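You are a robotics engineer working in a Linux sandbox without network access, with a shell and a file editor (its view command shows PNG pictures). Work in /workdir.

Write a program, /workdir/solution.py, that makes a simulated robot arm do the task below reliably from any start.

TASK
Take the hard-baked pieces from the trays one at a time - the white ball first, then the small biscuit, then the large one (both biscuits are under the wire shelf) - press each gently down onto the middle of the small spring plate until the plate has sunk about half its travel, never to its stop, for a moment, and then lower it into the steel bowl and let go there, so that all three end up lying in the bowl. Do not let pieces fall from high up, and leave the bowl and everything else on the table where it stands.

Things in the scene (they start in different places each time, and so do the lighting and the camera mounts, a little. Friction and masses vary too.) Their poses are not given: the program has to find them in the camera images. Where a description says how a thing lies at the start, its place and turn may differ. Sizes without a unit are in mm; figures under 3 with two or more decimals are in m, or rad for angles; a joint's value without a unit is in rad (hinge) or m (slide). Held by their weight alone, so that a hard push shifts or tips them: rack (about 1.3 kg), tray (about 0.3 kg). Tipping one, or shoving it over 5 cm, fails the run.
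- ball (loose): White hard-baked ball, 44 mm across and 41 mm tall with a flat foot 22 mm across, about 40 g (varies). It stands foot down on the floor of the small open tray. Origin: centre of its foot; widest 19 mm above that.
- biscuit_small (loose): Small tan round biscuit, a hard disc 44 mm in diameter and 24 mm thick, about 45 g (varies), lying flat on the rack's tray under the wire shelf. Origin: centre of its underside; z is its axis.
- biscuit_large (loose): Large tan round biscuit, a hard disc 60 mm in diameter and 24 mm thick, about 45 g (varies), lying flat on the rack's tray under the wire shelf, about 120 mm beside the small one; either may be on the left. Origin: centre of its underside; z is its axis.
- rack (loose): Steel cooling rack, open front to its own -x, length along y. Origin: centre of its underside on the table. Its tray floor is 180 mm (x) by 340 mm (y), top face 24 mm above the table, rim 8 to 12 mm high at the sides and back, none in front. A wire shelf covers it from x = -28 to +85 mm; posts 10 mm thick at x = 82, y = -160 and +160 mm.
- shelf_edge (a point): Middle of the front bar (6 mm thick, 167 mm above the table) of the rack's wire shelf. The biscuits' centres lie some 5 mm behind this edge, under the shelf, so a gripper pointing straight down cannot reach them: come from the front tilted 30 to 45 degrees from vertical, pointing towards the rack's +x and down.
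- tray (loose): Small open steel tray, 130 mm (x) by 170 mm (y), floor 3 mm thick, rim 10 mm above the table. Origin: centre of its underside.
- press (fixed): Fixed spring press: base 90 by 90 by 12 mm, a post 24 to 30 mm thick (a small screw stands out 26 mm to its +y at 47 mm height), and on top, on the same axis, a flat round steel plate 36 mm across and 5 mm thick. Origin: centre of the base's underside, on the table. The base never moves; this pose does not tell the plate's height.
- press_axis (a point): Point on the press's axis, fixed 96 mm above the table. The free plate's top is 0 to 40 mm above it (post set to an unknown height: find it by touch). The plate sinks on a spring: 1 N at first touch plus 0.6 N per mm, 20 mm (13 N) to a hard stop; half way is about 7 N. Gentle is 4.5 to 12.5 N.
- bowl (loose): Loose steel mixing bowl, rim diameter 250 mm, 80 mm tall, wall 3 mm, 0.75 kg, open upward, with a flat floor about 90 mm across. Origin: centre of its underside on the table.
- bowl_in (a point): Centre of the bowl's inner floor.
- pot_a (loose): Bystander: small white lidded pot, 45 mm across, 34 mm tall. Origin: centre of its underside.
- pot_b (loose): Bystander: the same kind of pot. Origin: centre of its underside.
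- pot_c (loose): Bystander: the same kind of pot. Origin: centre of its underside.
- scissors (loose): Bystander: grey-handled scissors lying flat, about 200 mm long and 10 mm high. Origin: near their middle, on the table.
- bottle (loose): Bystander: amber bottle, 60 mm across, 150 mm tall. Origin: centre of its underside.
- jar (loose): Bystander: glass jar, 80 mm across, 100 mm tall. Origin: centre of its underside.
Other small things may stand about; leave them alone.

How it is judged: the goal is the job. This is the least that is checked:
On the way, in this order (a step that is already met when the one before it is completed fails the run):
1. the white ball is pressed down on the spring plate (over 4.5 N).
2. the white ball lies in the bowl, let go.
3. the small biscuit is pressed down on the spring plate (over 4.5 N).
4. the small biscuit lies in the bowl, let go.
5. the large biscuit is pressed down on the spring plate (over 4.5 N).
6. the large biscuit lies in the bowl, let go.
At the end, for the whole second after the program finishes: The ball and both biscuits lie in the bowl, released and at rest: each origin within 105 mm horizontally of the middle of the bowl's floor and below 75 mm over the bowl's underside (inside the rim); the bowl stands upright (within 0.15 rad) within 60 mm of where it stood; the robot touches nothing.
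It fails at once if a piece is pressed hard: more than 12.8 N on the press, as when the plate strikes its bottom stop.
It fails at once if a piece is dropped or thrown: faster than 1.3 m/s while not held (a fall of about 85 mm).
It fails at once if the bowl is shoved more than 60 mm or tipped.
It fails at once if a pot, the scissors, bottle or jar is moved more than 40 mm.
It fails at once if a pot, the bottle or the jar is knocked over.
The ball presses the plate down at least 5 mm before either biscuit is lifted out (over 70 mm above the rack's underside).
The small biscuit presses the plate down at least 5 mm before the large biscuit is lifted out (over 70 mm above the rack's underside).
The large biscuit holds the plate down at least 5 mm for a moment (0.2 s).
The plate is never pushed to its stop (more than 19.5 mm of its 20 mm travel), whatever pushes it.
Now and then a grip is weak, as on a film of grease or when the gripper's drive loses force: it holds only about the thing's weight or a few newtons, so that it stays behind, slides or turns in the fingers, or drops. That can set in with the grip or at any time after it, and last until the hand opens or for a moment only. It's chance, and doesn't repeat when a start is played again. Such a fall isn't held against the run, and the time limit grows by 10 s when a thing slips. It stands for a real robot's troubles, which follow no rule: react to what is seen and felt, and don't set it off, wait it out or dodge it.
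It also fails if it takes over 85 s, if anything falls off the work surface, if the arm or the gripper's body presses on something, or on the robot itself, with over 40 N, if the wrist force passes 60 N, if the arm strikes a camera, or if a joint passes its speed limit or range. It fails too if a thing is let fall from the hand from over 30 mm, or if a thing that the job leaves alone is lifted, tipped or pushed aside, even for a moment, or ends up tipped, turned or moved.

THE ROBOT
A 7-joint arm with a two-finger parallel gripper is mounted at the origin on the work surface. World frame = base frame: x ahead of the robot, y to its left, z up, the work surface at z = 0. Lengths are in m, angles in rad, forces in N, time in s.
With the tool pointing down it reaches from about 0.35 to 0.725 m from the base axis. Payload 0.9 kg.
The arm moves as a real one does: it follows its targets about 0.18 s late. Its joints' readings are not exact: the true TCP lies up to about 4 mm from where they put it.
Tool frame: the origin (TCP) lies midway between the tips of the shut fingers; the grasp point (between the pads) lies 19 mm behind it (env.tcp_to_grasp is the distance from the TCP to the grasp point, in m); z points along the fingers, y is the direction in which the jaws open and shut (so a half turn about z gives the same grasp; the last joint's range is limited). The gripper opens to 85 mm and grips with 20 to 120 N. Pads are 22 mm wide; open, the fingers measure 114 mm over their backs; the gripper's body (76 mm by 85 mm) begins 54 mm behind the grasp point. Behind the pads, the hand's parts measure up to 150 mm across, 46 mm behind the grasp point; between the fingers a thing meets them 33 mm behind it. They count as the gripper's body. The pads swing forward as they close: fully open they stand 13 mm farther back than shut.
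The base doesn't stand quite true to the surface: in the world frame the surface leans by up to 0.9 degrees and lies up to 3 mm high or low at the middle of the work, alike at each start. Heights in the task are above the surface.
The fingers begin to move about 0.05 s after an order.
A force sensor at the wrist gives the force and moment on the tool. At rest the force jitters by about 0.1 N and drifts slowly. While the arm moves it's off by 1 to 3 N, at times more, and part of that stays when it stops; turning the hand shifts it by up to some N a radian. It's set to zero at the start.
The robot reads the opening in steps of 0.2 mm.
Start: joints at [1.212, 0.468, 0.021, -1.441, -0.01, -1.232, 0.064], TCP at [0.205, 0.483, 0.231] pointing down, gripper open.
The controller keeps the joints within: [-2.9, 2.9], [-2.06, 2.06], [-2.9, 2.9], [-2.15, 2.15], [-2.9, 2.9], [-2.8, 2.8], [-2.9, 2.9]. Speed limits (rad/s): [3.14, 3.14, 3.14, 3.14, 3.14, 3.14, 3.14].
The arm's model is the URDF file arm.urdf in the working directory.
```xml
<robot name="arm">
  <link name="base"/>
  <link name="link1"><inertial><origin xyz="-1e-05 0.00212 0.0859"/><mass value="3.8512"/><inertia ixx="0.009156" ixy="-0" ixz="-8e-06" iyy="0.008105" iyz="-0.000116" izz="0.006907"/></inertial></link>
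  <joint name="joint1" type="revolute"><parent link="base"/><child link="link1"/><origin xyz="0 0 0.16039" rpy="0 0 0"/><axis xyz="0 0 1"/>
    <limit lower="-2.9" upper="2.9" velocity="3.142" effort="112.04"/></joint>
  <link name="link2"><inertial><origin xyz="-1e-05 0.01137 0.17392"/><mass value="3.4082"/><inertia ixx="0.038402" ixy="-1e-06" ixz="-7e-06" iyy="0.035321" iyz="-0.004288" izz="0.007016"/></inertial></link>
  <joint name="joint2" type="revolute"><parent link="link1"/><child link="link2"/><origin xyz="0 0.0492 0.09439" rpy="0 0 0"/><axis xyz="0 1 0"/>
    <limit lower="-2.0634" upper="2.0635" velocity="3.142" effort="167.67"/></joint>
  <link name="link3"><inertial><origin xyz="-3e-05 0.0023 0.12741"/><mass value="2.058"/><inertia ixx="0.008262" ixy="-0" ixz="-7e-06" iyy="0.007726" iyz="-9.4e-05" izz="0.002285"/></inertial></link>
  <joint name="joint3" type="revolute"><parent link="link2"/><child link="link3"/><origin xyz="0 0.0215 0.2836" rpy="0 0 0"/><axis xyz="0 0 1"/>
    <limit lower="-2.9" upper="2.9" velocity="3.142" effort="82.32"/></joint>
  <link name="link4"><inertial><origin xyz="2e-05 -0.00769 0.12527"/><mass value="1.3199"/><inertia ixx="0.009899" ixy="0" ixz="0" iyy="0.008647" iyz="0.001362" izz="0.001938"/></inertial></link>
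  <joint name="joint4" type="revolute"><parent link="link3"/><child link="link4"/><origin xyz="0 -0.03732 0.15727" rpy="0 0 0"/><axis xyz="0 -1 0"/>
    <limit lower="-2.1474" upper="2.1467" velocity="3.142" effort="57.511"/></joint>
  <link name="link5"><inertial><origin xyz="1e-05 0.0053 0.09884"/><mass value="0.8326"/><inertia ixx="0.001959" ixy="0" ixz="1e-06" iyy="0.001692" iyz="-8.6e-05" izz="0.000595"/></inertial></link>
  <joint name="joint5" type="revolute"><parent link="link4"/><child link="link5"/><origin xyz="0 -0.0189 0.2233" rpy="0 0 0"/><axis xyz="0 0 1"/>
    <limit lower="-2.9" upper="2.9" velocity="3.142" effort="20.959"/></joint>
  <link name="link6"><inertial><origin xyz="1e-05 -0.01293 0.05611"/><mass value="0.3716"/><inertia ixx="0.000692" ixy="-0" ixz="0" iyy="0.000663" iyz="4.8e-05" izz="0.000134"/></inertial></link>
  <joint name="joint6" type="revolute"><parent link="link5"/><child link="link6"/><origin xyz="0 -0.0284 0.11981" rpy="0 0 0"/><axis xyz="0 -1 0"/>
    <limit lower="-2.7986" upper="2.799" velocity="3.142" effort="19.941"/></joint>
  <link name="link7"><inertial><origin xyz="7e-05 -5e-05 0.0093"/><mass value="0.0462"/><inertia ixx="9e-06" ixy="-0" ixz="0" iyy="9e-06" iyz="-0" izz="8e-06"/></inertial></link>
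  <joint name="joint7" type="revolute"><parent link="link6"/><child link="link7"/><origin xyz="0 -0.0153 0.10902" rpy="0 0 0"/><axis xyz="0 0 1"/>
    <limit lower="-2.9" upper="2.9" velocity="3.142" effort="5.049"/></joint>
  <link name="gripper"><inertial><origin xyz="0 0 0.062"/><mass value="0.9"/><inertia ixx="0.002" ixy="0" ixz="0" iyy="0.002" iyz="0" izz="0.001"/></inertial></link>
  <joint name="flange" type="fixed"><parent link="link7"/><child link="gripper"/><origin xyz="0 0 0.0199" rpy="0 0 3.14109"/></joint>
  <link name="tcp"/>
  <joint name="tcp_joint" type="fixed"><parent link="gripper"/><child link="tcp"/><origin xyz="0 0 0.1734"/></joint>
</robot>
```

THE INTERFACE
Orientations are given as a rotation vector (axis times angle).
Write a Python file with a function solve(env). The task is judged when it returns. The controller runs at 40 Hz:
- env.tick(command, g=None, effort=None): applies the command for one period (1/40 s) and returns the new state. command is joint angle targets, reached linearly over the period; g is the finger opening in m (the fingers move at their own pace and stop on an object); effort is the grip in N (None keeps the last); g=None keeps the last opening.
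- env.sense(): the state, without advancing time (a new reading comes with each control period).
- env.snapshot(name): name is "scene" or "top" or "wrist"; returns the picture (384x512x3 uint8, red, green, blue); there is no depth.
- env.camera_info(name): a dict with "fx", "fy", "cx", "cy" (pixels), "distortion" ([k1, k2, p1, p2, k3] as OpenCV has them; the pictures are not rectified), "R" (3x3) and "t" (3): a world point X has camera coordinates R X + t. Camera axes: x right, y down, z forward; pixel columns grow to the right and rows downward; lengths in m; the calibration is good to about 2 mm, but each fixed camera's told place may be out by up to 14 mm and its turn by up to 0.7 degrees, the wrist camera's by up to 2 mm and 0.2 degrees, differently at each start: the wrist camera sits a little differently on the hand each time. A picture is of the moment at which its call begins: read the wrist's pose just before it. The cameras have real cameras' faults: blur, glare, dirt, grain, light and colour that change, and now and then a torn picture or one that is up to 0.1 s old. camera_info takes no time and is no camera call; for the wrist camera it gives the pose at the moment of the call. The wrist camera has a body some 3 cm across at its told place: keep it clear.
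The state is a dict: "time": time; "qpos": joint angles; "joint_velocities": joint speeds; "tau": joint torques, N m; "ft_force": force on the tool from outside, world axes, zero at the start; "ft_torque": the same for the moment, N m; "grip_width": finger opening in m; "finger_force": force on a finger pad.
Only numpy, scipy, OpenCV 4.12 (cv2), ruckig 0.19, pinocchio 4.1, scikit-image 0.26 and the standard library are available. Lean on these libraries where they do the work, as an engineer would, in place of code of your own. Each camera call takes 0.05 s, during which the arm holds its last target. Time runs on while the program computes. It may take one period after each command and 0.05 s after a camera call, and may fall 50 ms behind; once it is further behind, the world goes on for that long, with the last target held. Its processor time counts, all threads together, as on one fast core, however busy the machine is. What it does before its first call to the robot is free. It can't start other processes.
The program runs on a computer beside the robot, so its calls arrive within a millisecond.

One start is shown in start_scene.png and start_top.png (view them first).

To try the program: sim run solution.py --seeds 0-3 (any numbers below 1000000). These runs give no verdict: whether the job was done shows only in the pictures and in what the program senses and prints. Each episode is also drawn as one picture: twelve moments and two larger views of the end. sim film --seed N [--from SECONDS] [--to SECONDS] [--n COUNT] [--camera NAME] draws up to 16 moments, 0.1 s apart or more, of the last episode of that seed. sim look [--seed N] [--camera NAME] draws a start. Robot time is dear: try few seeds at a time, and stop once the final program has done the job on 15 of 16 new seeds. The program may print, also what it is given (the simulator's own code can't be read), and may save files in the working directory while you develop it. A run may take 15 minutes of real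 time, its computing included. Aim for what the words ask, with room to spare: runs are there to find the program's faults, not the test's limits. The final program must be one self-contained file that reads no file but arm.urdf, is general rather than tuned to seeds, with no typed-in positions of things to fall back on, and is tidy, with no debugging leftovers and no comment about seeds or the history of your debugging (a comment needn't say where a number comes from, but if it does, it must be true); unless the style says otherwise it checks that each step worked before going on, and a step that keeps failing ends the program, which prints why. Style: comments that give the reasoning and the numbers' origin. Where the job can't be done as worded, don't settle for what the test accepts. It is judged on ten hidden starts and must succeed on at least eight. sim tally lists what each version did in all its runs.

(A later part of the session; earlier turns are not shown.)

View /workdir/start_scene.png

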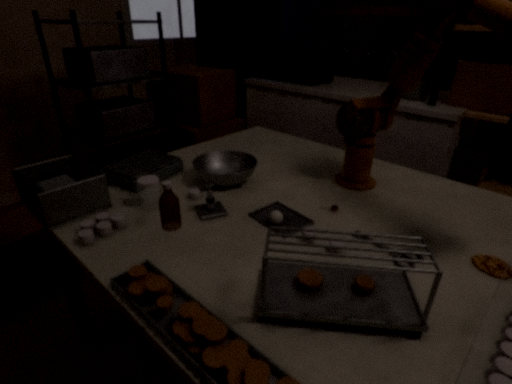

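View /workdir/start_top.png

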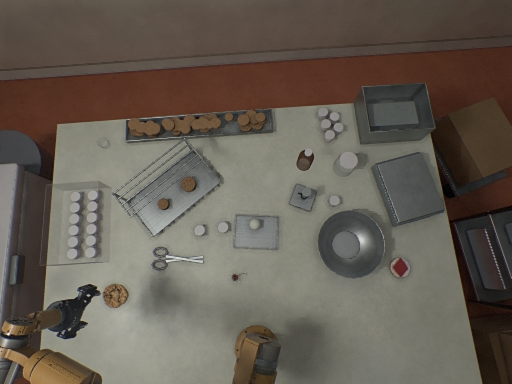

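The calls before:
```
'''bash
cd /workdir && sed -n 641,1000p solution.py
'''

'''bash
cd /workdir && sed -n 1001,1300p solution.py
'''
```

```text
        return frame.translation.copy(), frame.rotation.copy()

    def force(self):
        return np.asarray(self.state["ft_force"])

    def track(self, q, pose, periods=1.0):
        """Joints near q for the pose, and the error left. Small steps with all seven joints pass
        smoothly through the straight wrist, which a tilted hand has to cross."""
        rotation, bias = attitude(*pose[3:]), -periods * self.POSTURE * q
        for _ in range(3):
            J = pin.computeFrameJacobian(self.model, self.data, q, self.tcp,
                                         pin.LOCAL_WORLD_ALIGNED)
            frame = self.data.oMf[self.tcp]
            error = np.concatenate([pose[:3] - frame.translation,
                                    pin.log3(rotation @ frame.rotation.T)])
            q = q + bias + J.T @ np.linalg.solve(J @ J.T + 1e-5 * np.eye(6), error - J @ bias)
            bias = np.zeros(7)
        return q, np.linalg.norm(error)

    def plan(self, waypoints, step=DT, margin=0.0):
        """Poses and joints for each period, or None if the arm cannot do it. Each leg is a
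        minimum-jerk move (1.6 m/s^2 at most), and legs overlap so that the hand does not stop."""
        legs = np.diff(np.vstack([self.pose, *waypoints]), axis=0)
        legs = legs[np.abs(legs).max(1) > 1e-6]
        if len(legs) == 0:
            return [(self.pose, self.q)]
        times = np.maximum(0.25, np.maximum(1.9 * np.sqrt(np.linalg.norm(legs[:, :3], axis=1)),
                                            0.95 * np.sqrt(np.abs(legs[:, 3:]).max(1))))
        starts = np.r_[0, np.cumsum(times[:-1] - 0.5 * np.minimum(times[:-1], times[1:]))]
        t = np.arange(step, starts[-1] + times[-1] + step, step)
        s = np.clip((t[:, None] - starts) / times, 0, 1)
        poses = self.pose + (s ** 3 * (10 - 15 * s + 6 * s * s)) @ legs
        limits = np.maximum(self.LIMITS - margin, np.abs(self.q) + 0.002)
        joints = [self.q]
        for pose in poses:
            q, error = self.track(joints[-1], pose, step / DT)
            # An elbow that is nearly straight (joint 4 near zero) would snap through.
            if error > 2e-3 or np.any(np.abs(q) > limits) or q[3] > -0.25:
                return None
            joints.append(q)
        poses, joints = np.vstack([self.pose, poses]), np.array(joints)
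        # Near the straight wrist the joints turn fast: stretch time smoothly around such places.
        stretch = np.maximum(np.abs(np.diff(joints, axis=0)).max(1) / (self.TOP_SPEED * step), 1)
        stretch = ndimage.uniform_filter1d(ndimage.maximum_filter1d(stretch, 9), 9)
        clock = np.r_[0, np.cumsum(stretch)]
        path = interp1d(clock, np.hstack([poses, joints]), axis=0)(
            np.minimum(np.arange(1, clock[-1] + 1), clock[-1]))
        return [(row[:5], row[5:]) for row in path]

    def over(self, pose):
        """Waypoints to a pose: straight up to travel height, across, and straight down. A way
        across that passes too near the base for the elbow is bent outwards."""
        here, there = self.pose.copy(), pose.copy()
        here[2], there[2] = max(here[2], TRAVEL_HEIGHT), max(there[2], TRAVEL_HEIGHT)
        middle = (here + there) / 2
        if apart(middle, (0, 0)) < 0.42 and apart(here, there) > 0.3:
            middle[:2], middle[4] = 0.46 * unit(middle[:2]), 0.0
            return [here, middle, there, pose]
        return [here, there, pose]

    def first_feasible(self, options, route, what):
        """The first option whose route the arm can follow from here. The check is coarse, to be
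        quick, and keeps a margin for that and for small corrections of the goal."""
        for option in options:
            if self.plan(route(option), 3 * DT, margin=0.04) is not None:
                return option
        raise Retry(f"no way to {what} within the arm's range and clear of other things")

    def tick(self, pose=None, q=None):
        if pose is not None:
            self.pose, self.q = pose, self.track(self.q, pose)[0] if q is None else q
        self.state = self.env.tick(self.q, self.opening, self.effort)
        if self.state["finger_force"] > 0.2:
            # The target leads the hand by about the time of a fall, so it marks where a piece
            # that is lost now will land.
            self.last_felt = self.pose[:3].copy()
        if self.held_width and self.state["grip_width"] < self.held_width - 0.008:
            self.held_width, self.lost_at = None, self.last_felt

    def check_held(self):
        if self.lost_at is not None:
            raise Retry("it left the fingers")

    def move(self, waypoints, bump=BUMP):
        path = self.plan(waypoints)
        if path is None:
            raise Retry("a move is beyond the arm's range")
        rest, pushes = self.force(), 0
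        path += path[-1:] * 6       # the arm is 0.18 s late
        for k, (pose, q) in enumerate(path):
            # If the piece is lost on the way out, finish rising: that way is known to be clear.
            if pose[2] <= self.pose[2]:
                self.check_held()
            if self.held_width and k == 12:
                self.effort = self.FIRM_GRIP
            self.tick(pose, q)
            # A push that was there at the start may well go away.
            push = min(np.linalg.norm(self.force() - rest), np.linalg.norm(self.force()))
            pushes = pushes + 1 if push > bump else 0
            if pushes == 2:
                for earlier in path[max(k - 14, 0):k][::-1][1::2]:
                    self.tick(*earlier)
                self.settle()
                raise Bump("the hand met something")
        self.check_held()

    def settle(self):
        """Wait until the TCP moves less than 6 mm/s."""
        for _ in range(24):
            before = self.measured()[0]
            self.tick()
            self.tick()
            if np.linalg.norm(self.measured()[0] - before) < 0.006 * 2 * DT:
                break
        self.check_held()

    def resting_force(self):
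        """The sensor's zero shifts with every move, so it is taken anew just before each touch."""
        self.settle()
        readings = []
        for _ in range(4):
            self.tick()
            readings.append(self.force()[2])
        return np.mean(readings)

    def look(self, camera="wrist"):
        """The median of three pictures at rest, which removes a torn one and much of the grain."""
        self.settle()
        info = self.env.camera_info(camera)
        a, b, c = (self.env.snapshot(camera) for _ in range(3))
        return View(np.maximum(np.minimum(a, b), np.minimum(np.maximum(a, b), c)), info)

    def close(self, width):
        """Grip, and check that something of this width is between the fingers."""
        self.opening, self.effort, widths = 0.0, self.SOFT_GRIP, []
        while len(widths) < 8 or (widths[-4] - widths[-1] > 0.0003 and len(widths) < 60):
            self.tick()
            widths.append(self.state["grip_width"])
        # The fingers flex, so the opening reads a few mm less than the piece's width.
        if not -0.007 < widths[-1] - width < 0.004:
            self.open(width + 0.02)
            raise Retry(f"the fingers closed to {widths[-1] * 1e3:.0f} mm")
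        self.held_width = widths[-1]

    def open(self, width):
        self.opening, self.held_width, self.lost_at = min(width, 0.085), None, None
        for _ in range(40):
            self.tick()
            if self.state["grip_width"] > self.opening - 0.002:
                break

    def lower_to_touch(self, lowest, speed, threshold):
        """Go down until the force rises by `threshold`, but no lower than `lowest`."""
        zero = self.resting_force()
        for _ in range(int((self.pose[2] - lowest) / (speed * DT)) + 6):
            self.tick(raised(self.pose, max(-speed * DT, lowest - self.pose[2])))
            self.check_held()
            if self.force()[2] - zero > threshold:
                # The target is ahead of the arm: take it back to where the hand is.
                self.tick(raised(self.pose, self.measured()[0][2] + 0.0005 - self.pose[2]))
                return True
        return False

    def load_spring(self, zero, force, lowest):
        """Move up or down until the plate pushes back with `force`. Returns the force reached and
        the TCP height at which the plate would be just free.

        The target is always the height at which the told spring would give that force, judged
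        from the present height and force, so the arm's lag causes no overshoot. The hand goes no
        lower than `lowest`, nor more than 15 mm past the first touch, so that a piece that slides
        in the fingers is not pushed out of them."""
        recent, steady = [], 0
        for _ in range(int(5 / DT)):
            self.check_held()
            recent = recent[-2:] + [(self.force()[2] - zero, self.measured()[0][2])]
            push, height = np.median(recent, 0)
            free = height + (push - PRELOAD) / SPRING
            if push > 2.2 and len(recent) == 3:
                lowest = max(lowest, free - 0.015)
            at_floor = self.pose[2] < lowest + 0.0003 and height < lowest + 0.002
            steady = steady + 1 if abs(push - force) < 0.8 or at_floor else 0
            if steady == 8:
                break
            target = max(height - (force - push) / SPRING - force * self.GIVE, lowest)
            step = np.clip(0.4 * (target - self.pose[2]), -0.025 * DT, 0.025 * DT)
            self.tick(raised(self.pose, step))
        return push, free


# ----------------------------------------------------------------------------------------- job

@dataclass
class Hold:
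    """How a piece sits in the hand."""
    level: float            # the hand's tilt at which it lies as it did when it was picked up
    offset: np.ndarray      # its centre in the tool frame
    axis: np.ndarray        # its axis in the tool frame
    seen: np.ndarray        # its centre in the tool frame, as the wrist camera has it
    scale: float            # its apparent over its true size


class Job:
    TRIES = 4

    def __init__(self, env):
        self.arm = Arm(env)
        self.home = self.arm.pose.copy()    # out of the top camera's way
        self.pieces = [Piece("ball", 0.022, 0.019, is_ball=True),
                       Piece("small biscuit", 0.022, 0.012), Piece("large biscuit", 0.030, 0.012)]
        self.table = self.hold = None
        self.bowl_measured = False
        # For finding a fallen piece: the first top picture, its error, and where the pieces lay.
        self.first_top = self.top_error = self.first_places = None

    def say(self, text):
        print(f"{self.arm.state['time']:5.1f} s  {text}")

    def run(self):
        self.map_table()
        for piece in self.pieces:
            self.deliver(piece)
        self.say("all three pieces were pressed and lie in the bowl")

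    def deliver(self, piece):
        for _ in range(self.TRIES):
            try:
                if self.arm.held_width is None:
                    view = self.find(piece)
                    if piece.pressed and self.table.in_bowl(piece.centre):
                        break
                    self.pick(piece, view)
                if not piece.pressed:
                    self.press(piece)
                self.lay_in_bowl(piece)
                break
            except Retry as trouble:
                self.say(f"{piece.name}: {trouble}")
                if self.arm.lost_at is not None:
                    piece.centre, piece.fell = self.arm.lost_at, True
                    self.arm.open(2 * piece.radius + 0.02)
        else:
            raise Failure(f"the {piece.name} failed {self.TRIES} times")
        self.say(f"the {piece.name} lies in the bowl")

    # -- finding things

    def look_at(self, target, options):
        """Picture from the first viewpoint in `options` (see viewpoint) that can be reached."""
        arm = self.arm
        poses = [viewpoint(target, *option) for option in options]
        arm.move(arm.over(arm.first_feasible(poses, arm.over, "look")))
        return arm.look()

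    def map_table(self):
        for _ in range(self.TRIES):
            self.first_top = self.arm.look("top")
            try:
                bowl, presses, bottles = survey(self.first_top, *self.pieces)
                break
            except Retry as trouble:
                self.say(trouble)
        else:
            raise Failure("the top camera's pictures give no map")
        for rough in presses:
            # From straight above, an error in the table's height does not shift the result.
            view = self.look_at(rough, [(bearing(rough), tilt) for tilt in (0.2, 0.4, 0.0)])
            plan = Plan(view, rough + PRESS_BASE_TOP * UP, 0.12, 0.002)
            scores, yaws = plan.rectangle((PRESS_BASE, PRESS_BASE), np.radians(np.arange(0, 90, 5)))
            point, score, index = plan.peaks(scores, 1, 0)[0]
            fit, share = fit_outline([view], press_outline, [*point[:2], 0, yaws[index]],
                                     [0.01, 0.01, 0.01, 0.1])
            if score > 0.45 and share > 0.6:
                break
        else:
            raise Failure("the wrist camera shows no press at any likely place")
        press = view.slide(fit[:3], 0)
        # Most of the top camera's error is a shift common to the whole table.
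        self.top_error = press - rough
        for piece in self.pieces:
            piece.centre += self.top_error
        self.first_places = [piece.centre.copy() for piece in self.pieces]
        self.table = Table(bowl + self.top_error, press,
                           [bottle + self.top_error for bottle in bottles], self.pieces)

    def sight(self, piece, view, guess, reach):
        """Look for the piece near the guess in one view. If it is there, note where and how it
        lies: a biscuit that has fallen may stand on its edge."""
        point = spot_piece(view, piece, guess, reach, self.pieces)
        if point is None:
            return False
        if piece.fell and not self.table.on_plate(guess):
            point = view.slide(point, self.table.resting_height(point, piece))
        centre, axis, scale, share = measure_piece([view], piece, point, UP)
        if piece.fell and not piece.is_ball and share < 0.85:
            start = view.slide(point, point[2] + piece.radius - piece.below)
            on_edge = [measure_piece([view], piece, start, heading(yaw), 0.3)
                       for yaw in np.arange(6) * np.pi / 6]
            centre, axis, scale, share = max([(centre, axis, scale, share + 0.1), *on_edge],
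                                             key=lambda fit: fit[3])
        if share < 0.45 or not 0.82 < scale < 1.15:
            return False
        piece.centre, piece.axis = centre, axis
        return True

    def find(self, piece):
        """Find the piece. Returns a view of it from one side: half of a stereo pair."""
        table = self.table
        for attempt, (guess, reach) in enumerate(self.places_to_look(piece)):
            yaw = bearing(guess)
            side = np.copysign(0.12, (self.arm.pose[:3] - guess) @ heading(yaw + np.pi / 2))
            if attempt and not piece.fell:      # glare or dirt on the lens may have hidden it
                side = -side
            if table.in_bowl(guess) or table.on_plate(guess):
                side *= 0.6
            options = [(yaw, tilt, ahead, side)
                       for tilt, ahead in ((0.0, -0.04), (0.3, 0.0), (0.4, 0.1), (0.0, -0.13))]
            if table.on_rack(guess):        # from in front of the shelf's wires
                options = [(table.rack_yaw, tilt, 0.11, side) for tilt in (0.3, 0.2)] + options
            view = self.look_at(guess, options)
            if self.sight(piece, view, guess, reach):
                if piece is self.pieces[1] and table.on_rack(guess) and not piece.fell:
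                    table.rack += at_height(piece.centre - guess, 0)
                return view
        piece.fell = True
        raise Retry("it is nowhere to be seen")

    def places_to_look(self, piece):
        """Guesses for the piece's centre, each with the distance to search around it."""
        arm, table = self.arm, self.table

        def lying_at(point):
            return at_height(point, table.resting_height(point, piece))

        last = piece.centre.copy()
        if not piece.fell:
            yield from ((last, 0.055), (last, 0.07))
            return
        if apart(last, table.press) < 0.05:
            plate = table.plate or (PLATE_LOWEST + PLATE_HIGHEST) / 2
            yield at_height(table.press, plate + piece.below), 0.015
        if apart(last, table.bowl) < BOWL_RADIUS:
            yield lying_at(table.bowl), 0.075
        elif not piece.is_ball:
            yield lying_at(last), 0.12
        elif apart(last, self.first_places[0]) < 0.06:
            # Only within its tray: elsewhere the ball rolls far, and a pot could be taken for it.
            yield lying_at(self.first_places[0]), 0.075

        arm.move(arm.over(self.home))
        places = changed_places(self.first_top, arm.look("top"), piece)
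        # The places that pieces have left have changed too, and so has the bowl.
        others = [place for other, place in zip(self.pieces, self.first_places) if other.pressed]
        others += [other.centre for other in self.pieces if other is not piece]
        others.append(self.first_places[self.pieces.index(piece)])
        places = [place + self.top_error for place in places]
        places.sort(key=lambda place: apart(others, place).min() < 0.04)
        for place in places[:3]:
            yield lying_at(place), 0.035

    # -- picking up
```

```text

    def grasp_options(self, piece, view, width):
        """Grasps that leave room for the open hand on its whole way in, best first."""
        table = self.table
        preferred = table.rack_yaw if table.on_rack(piece.centre) else bearing(piece.centre)
        turns, tilts = np.radians(np.arange(-96, 97, 8)), SHELF_TILT * np.array([0, 0.5, 0.9, 1])
        if abs(piece.axis[2]) < 0.5:        # on its edge: the jaws must span a diameter
            turn = (bearing(piece.axis) - preferred + np.pi / 2) % np.pi - np.pi / 2
            turns = [turn, turn - np.copysign(np.pi, turn)]
        # Small things are not on the map, but where the picture shows no edges there are none.
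        plan = Plan(view, piece.centre, 0.08, 0.002)
        clutter = np.max(plan.edges, 0) * (apart(plan.points, piece.centre) > piece.radius + 0.007)
        options = []
        for turn, tilt in product(turns, tilts):
            yaw = preferred + turn
            grasp = hand_pose(piece.centre, grip_offset(piece, tilt), yaw, tilt)
            back = stand_off(grasp)
            way = [grasp, (grasp + back) / 2, back, raised(back, 0.05), raised(back, 0.1)]
            room = table.room(way, width, piece)
            if room.min() < 0.003:
                continue
            merit = np.minimum(room, 0.02).sum() + 2 * min(room.min(), 0.012) \
                - 0.006 * abs(turn) - 0.01 * tilt
            # The second picture is taken from `back`: a good height needs 0.3 rad of parallax.
            eye = back[:3] + attitude(*back[3:]) @ WRIST_CAMERA
            parallax = np.linalg.norm(unit(eye - piece.centre) - unit(view.eye - piece.centre))
            merit += 0.1 * min(parallax, 0.3)
            if piece.fell:
                finger = (width / 2 + 0.007) * heading(yaw + np.pi / 2)
                merit -= 0.1 * max(clutter[apart(plan.points, piece.centre + f) < 0.016].mean()
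                                   for f in (finger, -finger))
            options.append((merit, grasp))
        return [grasp for _, grasp in sorted(options, key=lambda option: -option[0])]

    def pick(self, piece, first_view):
        arm, table = self.arm, self.table
        width = arm.opening = min(2 * piece.radius + 0.024, 0.085)
        grasp = arm.first_feasible(self.grasp_options(piece, first_view, width),
                                   lambda pose: arm.over(stand_off(pose)) + [pose], "grasp it")
        arm.move(arm.over(stand_off(grasp)))

        view = arm.look()
        point = spot_piece(view, piece, piece.centre, 0.025, self.pieces)
        start = piece.centre if point is None else \
            meeting_point(first_view, piece.centre, view, point)
        centre, _, scale, share = measure_piece([first_view, view], piece, start, piece.axis)
        if share < 0.4 or not 0.85 < scale < 1.1 or abs(centre[2] - piece.centre[2]) > 0.025:
            raise Retry("the two views of it do not agree")
        if piece.is_ball and not piece.fell:
            # The first measure of how high the surface lies for this arm.
            table.set_height(centre[2] - piece.below - TRAY_FLOOR)
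        piece.centre = centre + piece.height_error * UP
        grasp = hand_pose(piece.centre, grip_offset(piece, grasp[4]), *grasp[3:])
        try:
            arm.move([raised(grasp, 0.004), grasp], bump=9.0)
            self.grip(piece)
        except Bump:
            # Most likely the fingertips met the floor, because glare made the piece seem too low.
            piece.height_error = 0.005
            raise
        finally:
            back = stand_off(grasp)
            arm.move([raised(arm.pose, 0.008), back, raised(back, max(TRAVEL_HEIGHT - back[2], 0))])
        self.say(f"picked up the {piece.name}")

    def grip(self, piece):
        """Close on the piece, and note how it looks in the hand. If the fingers are felt to have
        gone slack by then, let go and take hold again while the piece still lies where it was."""
        arm = self.arm
        for _ in range(3):
            arm.settle()
            arm.close(2 * piece.radius)
            view = arm.look()
            arm.tick()
            if arm.state["finger_force"] > 0.5 * arm.SOFT_GRIP:
                break
            self.say(f"the grip on the {piece.name} is slack")
            arm.open(2 * piece.radius + 0.016)
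        else:
            raise Retry("the grip stays slack")
        level = arm.pose[4]
        offset = grip_offset(piece, level)
        position, rotation = arm.measured()
        centre, _, scale, _ = measure_piece([view], piece, position + rotation @ offset, piece.axis)
        self.hold = Hold(level, offset, rotation.T @ piece.axis, rotation.T @ (centre - position),
                         scale)

    def check_hold(self, piece, ignore=0.005):
        """Look at the piece in the hand. Returns how far it has slid up (or down) since the last
        look, and keeps track of that. Less than `ignore` may be an error of the measurement."""
        arm, hold = self.arm, self.hold
        view = arm.look()
        position, rotation = arm.measured()
        slide = vertical_slide(view, piece, position + rotation @ hold.seen,
                               rotation @ hold.axis, hold.scale)
        if abs(slide) < ignore:
            return 0.0
        hold.offset = hold.offset + rotation.T @ UP * slide
        hold.seen = hold.seen + rotation.T @ UP * slide
        self.say(f"the {piece.name} has slid {slide * 1e3:+.0f} mm in the fingers")
        return slide

    # -- pressing

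    def press(self, piece):
        arm, table = self.arm, self.table

        def above_plate(height, yaw, tilt):
            """Pose with the piece's underside at this height on the press's axis."""
            centre = at_height(table.press, height + piece.depth(piece.axis))
            return hand_pose(centre, self.hold.offset, yaw, tilt)

        # Room for the errors of the heights, and for a piece that hangs low in the fingers.
        start = (table.plate or table.press[2] + PLATE_HIGHEST) + 0.014
        deepest = (table.plate or table.press[2] + PLATE_LOWEST - 0.003) - HALF_TRAVEL - 0.007
        level, turns = self.hold.level, np.radians(np.arange(-90, 91, 10))
        yaws = bearing(table.press) + turns
        room = table.room([above_plate(deepest, yaw, level) for yaw in yaws], 2 * piece.radius,
                          piece, pressing=True)
        # A tilted hand spares the elbow best when it points a little to the left.
        order = np.argsort(0.01 * np.abs(turns - 0.3 * level) - np.minimum(room, 0.035))
        yaws = yaws[order[room[order] > 0]]
        # A slight lean is the last resort, for a press at the very end of the arm's reach.
        tilt, yaw = arm.first_feasible(
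            product((level, level + 0.15), yaws),
            lambda o: arm.over(above_plate(deepest, o[1], o[0])), "hold it on the plate")
        arm.move(arm.over(above_plate(start, yaw, tilt)))
        self.check_hold(piece)

        for _ in range(3):
            zero = arm.resting_force()
            force, free = arm.load_spring(zero, PRESS_FORCE, above_plate(deepest, yaw, tilt)[2])
            slide = self.check_hold(piece)      # with the steadying, this holds it down for 0.4 s
            force = min(force, arm.force()[2] - zero)
            if force > PRESS_FORCE - 1.5 and slide == 0:
                piece.pressed, table.plate = True, free - above_plate(0, yaw, tilt)[2]
                self.say(f"pressed the {piece.name} with {force:.1f} N; "
                         f"the plate stands at {table.plate * 1e3:.0f} mm")
                return
            if force < 1.5 and slide <= 0:
                table.plate = None
                raise Retry("it does not meet the plate")
            self.say(f"the grip on the {piece.name} gave way ({force:.1f} N); gripping it anew")
            self.regrip_on_plate(piece, zero)
            arm.move([raised(arm.pose, 0.008), raised(arm.pose, 0.012)])
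        raise Retry("it keeps sliding in the fingers")

    def regrip_on_plate(self, piece, zero):
        """A piece that has slid up in the fingers is resting on the plate: let the plate rise,
        leave the piece on it, and take it again at the proper depth."""
        arm = self.arm
        arm.load_spring(zero, PRELOAD + 0.5, arm.pose[2])
        self.check_hold(piece, ignore=0.002)
        position, rotation = arm.measured()
        piece.centre = at_height(self.table.press, (position + rotation @ self.hold.offset)[2])
        arm.open(2 * piece.radius + 0.016)
        piece.fell = True       # should it leave the plate now, it will have to be searched for
        arm.move([hand_pose(piece.centre, grip_offset(piece, arm.pose[4]), *arm.pose[3:])])
        self.grip(piece)

    # -- laying down

    def measure_bowl(self, piece):
        table = self.table
        view = self.look_at(table.bowl, [(bearing(table.bowl), 0.0, -0.07)])
        plan = Plan(view, table.bowl + BOWL_HEIGHT * UP, 0.18, 0.003)
        scores = plan.circle(BOWL_RADIUS - 0.001) * (apart(plan.points, table.bowl) < 0.045)
        start = at_height(plan.peaks(scores, 1, 0)[0][0], table.bowl[2])
        fit, share = fit_outline([view], bowl_outline, start, [0.01] * 3)
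        if share < 0.35:
            raise Retry("the wrist camera does not show the bowl's rim")
        table.bowl[:2], self.bowl_measured = fit[:2], True
        self.sight_others(piece, view)

    def release_options(self, piece):
        """Poses at which the piece would just touch the bowl, best first.

        Three pieces only fit side by side if they ring the floor's middle, some 27 mm from it,
        each close to the one before. A biscuit cannot be held level there, as the hand would
        meet the rim: the hand straightens, and the biscuit touches down with its far edge."""
        table, hold = self.table, self.hold
        outward = bearing(table.bowl)
        radius, angle = np.array(list(product(np.arange(0.019, 0.06, 0.004),
                                              np.radians(np.arange(-180, 180, 10))))).T
        spots = table.bowl + radius[:, None] * heading(outward + angle)
        gaps = [apart(spots, other.centre) - other.radius - piece.radius
                for other in self.pieces if other is not piece and table.in_bowl(other.centre)]
        if gaps:
            gap = np.min(gaps, 0)
            merits = -0.5 * gap + 4 * np.minimum(gap - 0.004, 0)
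        else:
            merits = -0.01 * np.abs(angle - 0.5)    # far side: the biscuits come from the near one
        merits -= np.abs(radius - 0.027)
        best = np.argsort(-merits)[:16]
        spots, merits = spots[best], merits[best]

        options = []
        tilts = {max(hold.level - dip, 0.0) for dip in np.radians([12, 22, 32, 44])}
        for turn, tilt in product(np.radians(np.arange(-75, 166, 15)), tilts):
            yaw = outward + turn
            axis = attitude(yaw, tilt) @ hold.axis
            around = heading(np.arange(12) * np.pi / 6)
            underside = -piece.below * UP[None] if piece.is_ball else \
                piece.extent(unit(around - 1.5 * UP), axis)
            heights = np.max(bowl_inside(apart(spots[:, None] + underside, table.bowl))
                             - underside[:, 2], 1)
            poses = [hand_pose(spot + height * UP, hold.offset, yaw, tilt)
                     for spot, height in zip(spots, heights)]
            room = table.room(poses, 2 * piece.radius + 0.012, piece)
            merit = merits + 2 * np.minimum(room, 0.014) - 0.5 * heights - 0.002 * abs(turn)
            k = np.argmax(merit)
            if room[k] > 0.002:
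                options.append((merit[k], poses[k]))
        return [pose for _, pose in sorted(options, key=lambda option: -option[0])]

    def lay_in_bowl(self, piece):
        arm, table = self.arm, self.table
        if not self.bowl_measured:
            self.measure_bowl(piece)
        release = arm.first_feasible(self.release_options(piece),
                                     lambda pose: arm.over(raised(pose, -0.01)),
                                     "lower it into the bowl")
        # Feel the way down from the height of the other pieces' tops. Steel is hard and the arm
        # is late, so the last bit is slow. With a weak grip no touch is felt, but the piece is on
        # the floor by the end all the same.
        arm.move(arm.over(raised(release, 0.035)))
        if arm.lower_to_touch(release[2] + 0.007, 0.035, 3.5):
            arm.move([raised(arm.pose, 0.003)])
        arm.lower_to_touch(release[2] - 0.018, 0.01, 2.0)
        if arm.pose[2] > release[2] + 0.02:
            self.bowl_measured = False
            raise Retry("something is in the way in the bowl")
        position, rotation = arm.measured()
        piece.centre = position + rotation @ self.hold.offset
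        piece.centre[2] = table.resting_height(piece.centre, piece)
        arm.open(2 * piece.radius + 0.012)
        arm.move([raised(arm.pose, 0.13)])
        view = arm.look()
        if not (self.sight(piece, view, piece.centre, 0.06) and table.in_bowl(piece.centre)):
            piece.fell = True
            raise Retry("it is not seen in the bowl")
        self.sight_others(piece, view)

    def sight_others(self, piece, view):
        """Update where the other pieces in the bowl lie: they may have been nudged."""
        for other in self.pieces:
            if other is not piece and self.table.in_bowl(other.centre):
                self.sight(other, view, other.centre, 0.06)


def solve(env):
    try:
        Job(env).run()
    except (Failure, Retry) as reason:
        print(f"Stopped: {reason}")
```

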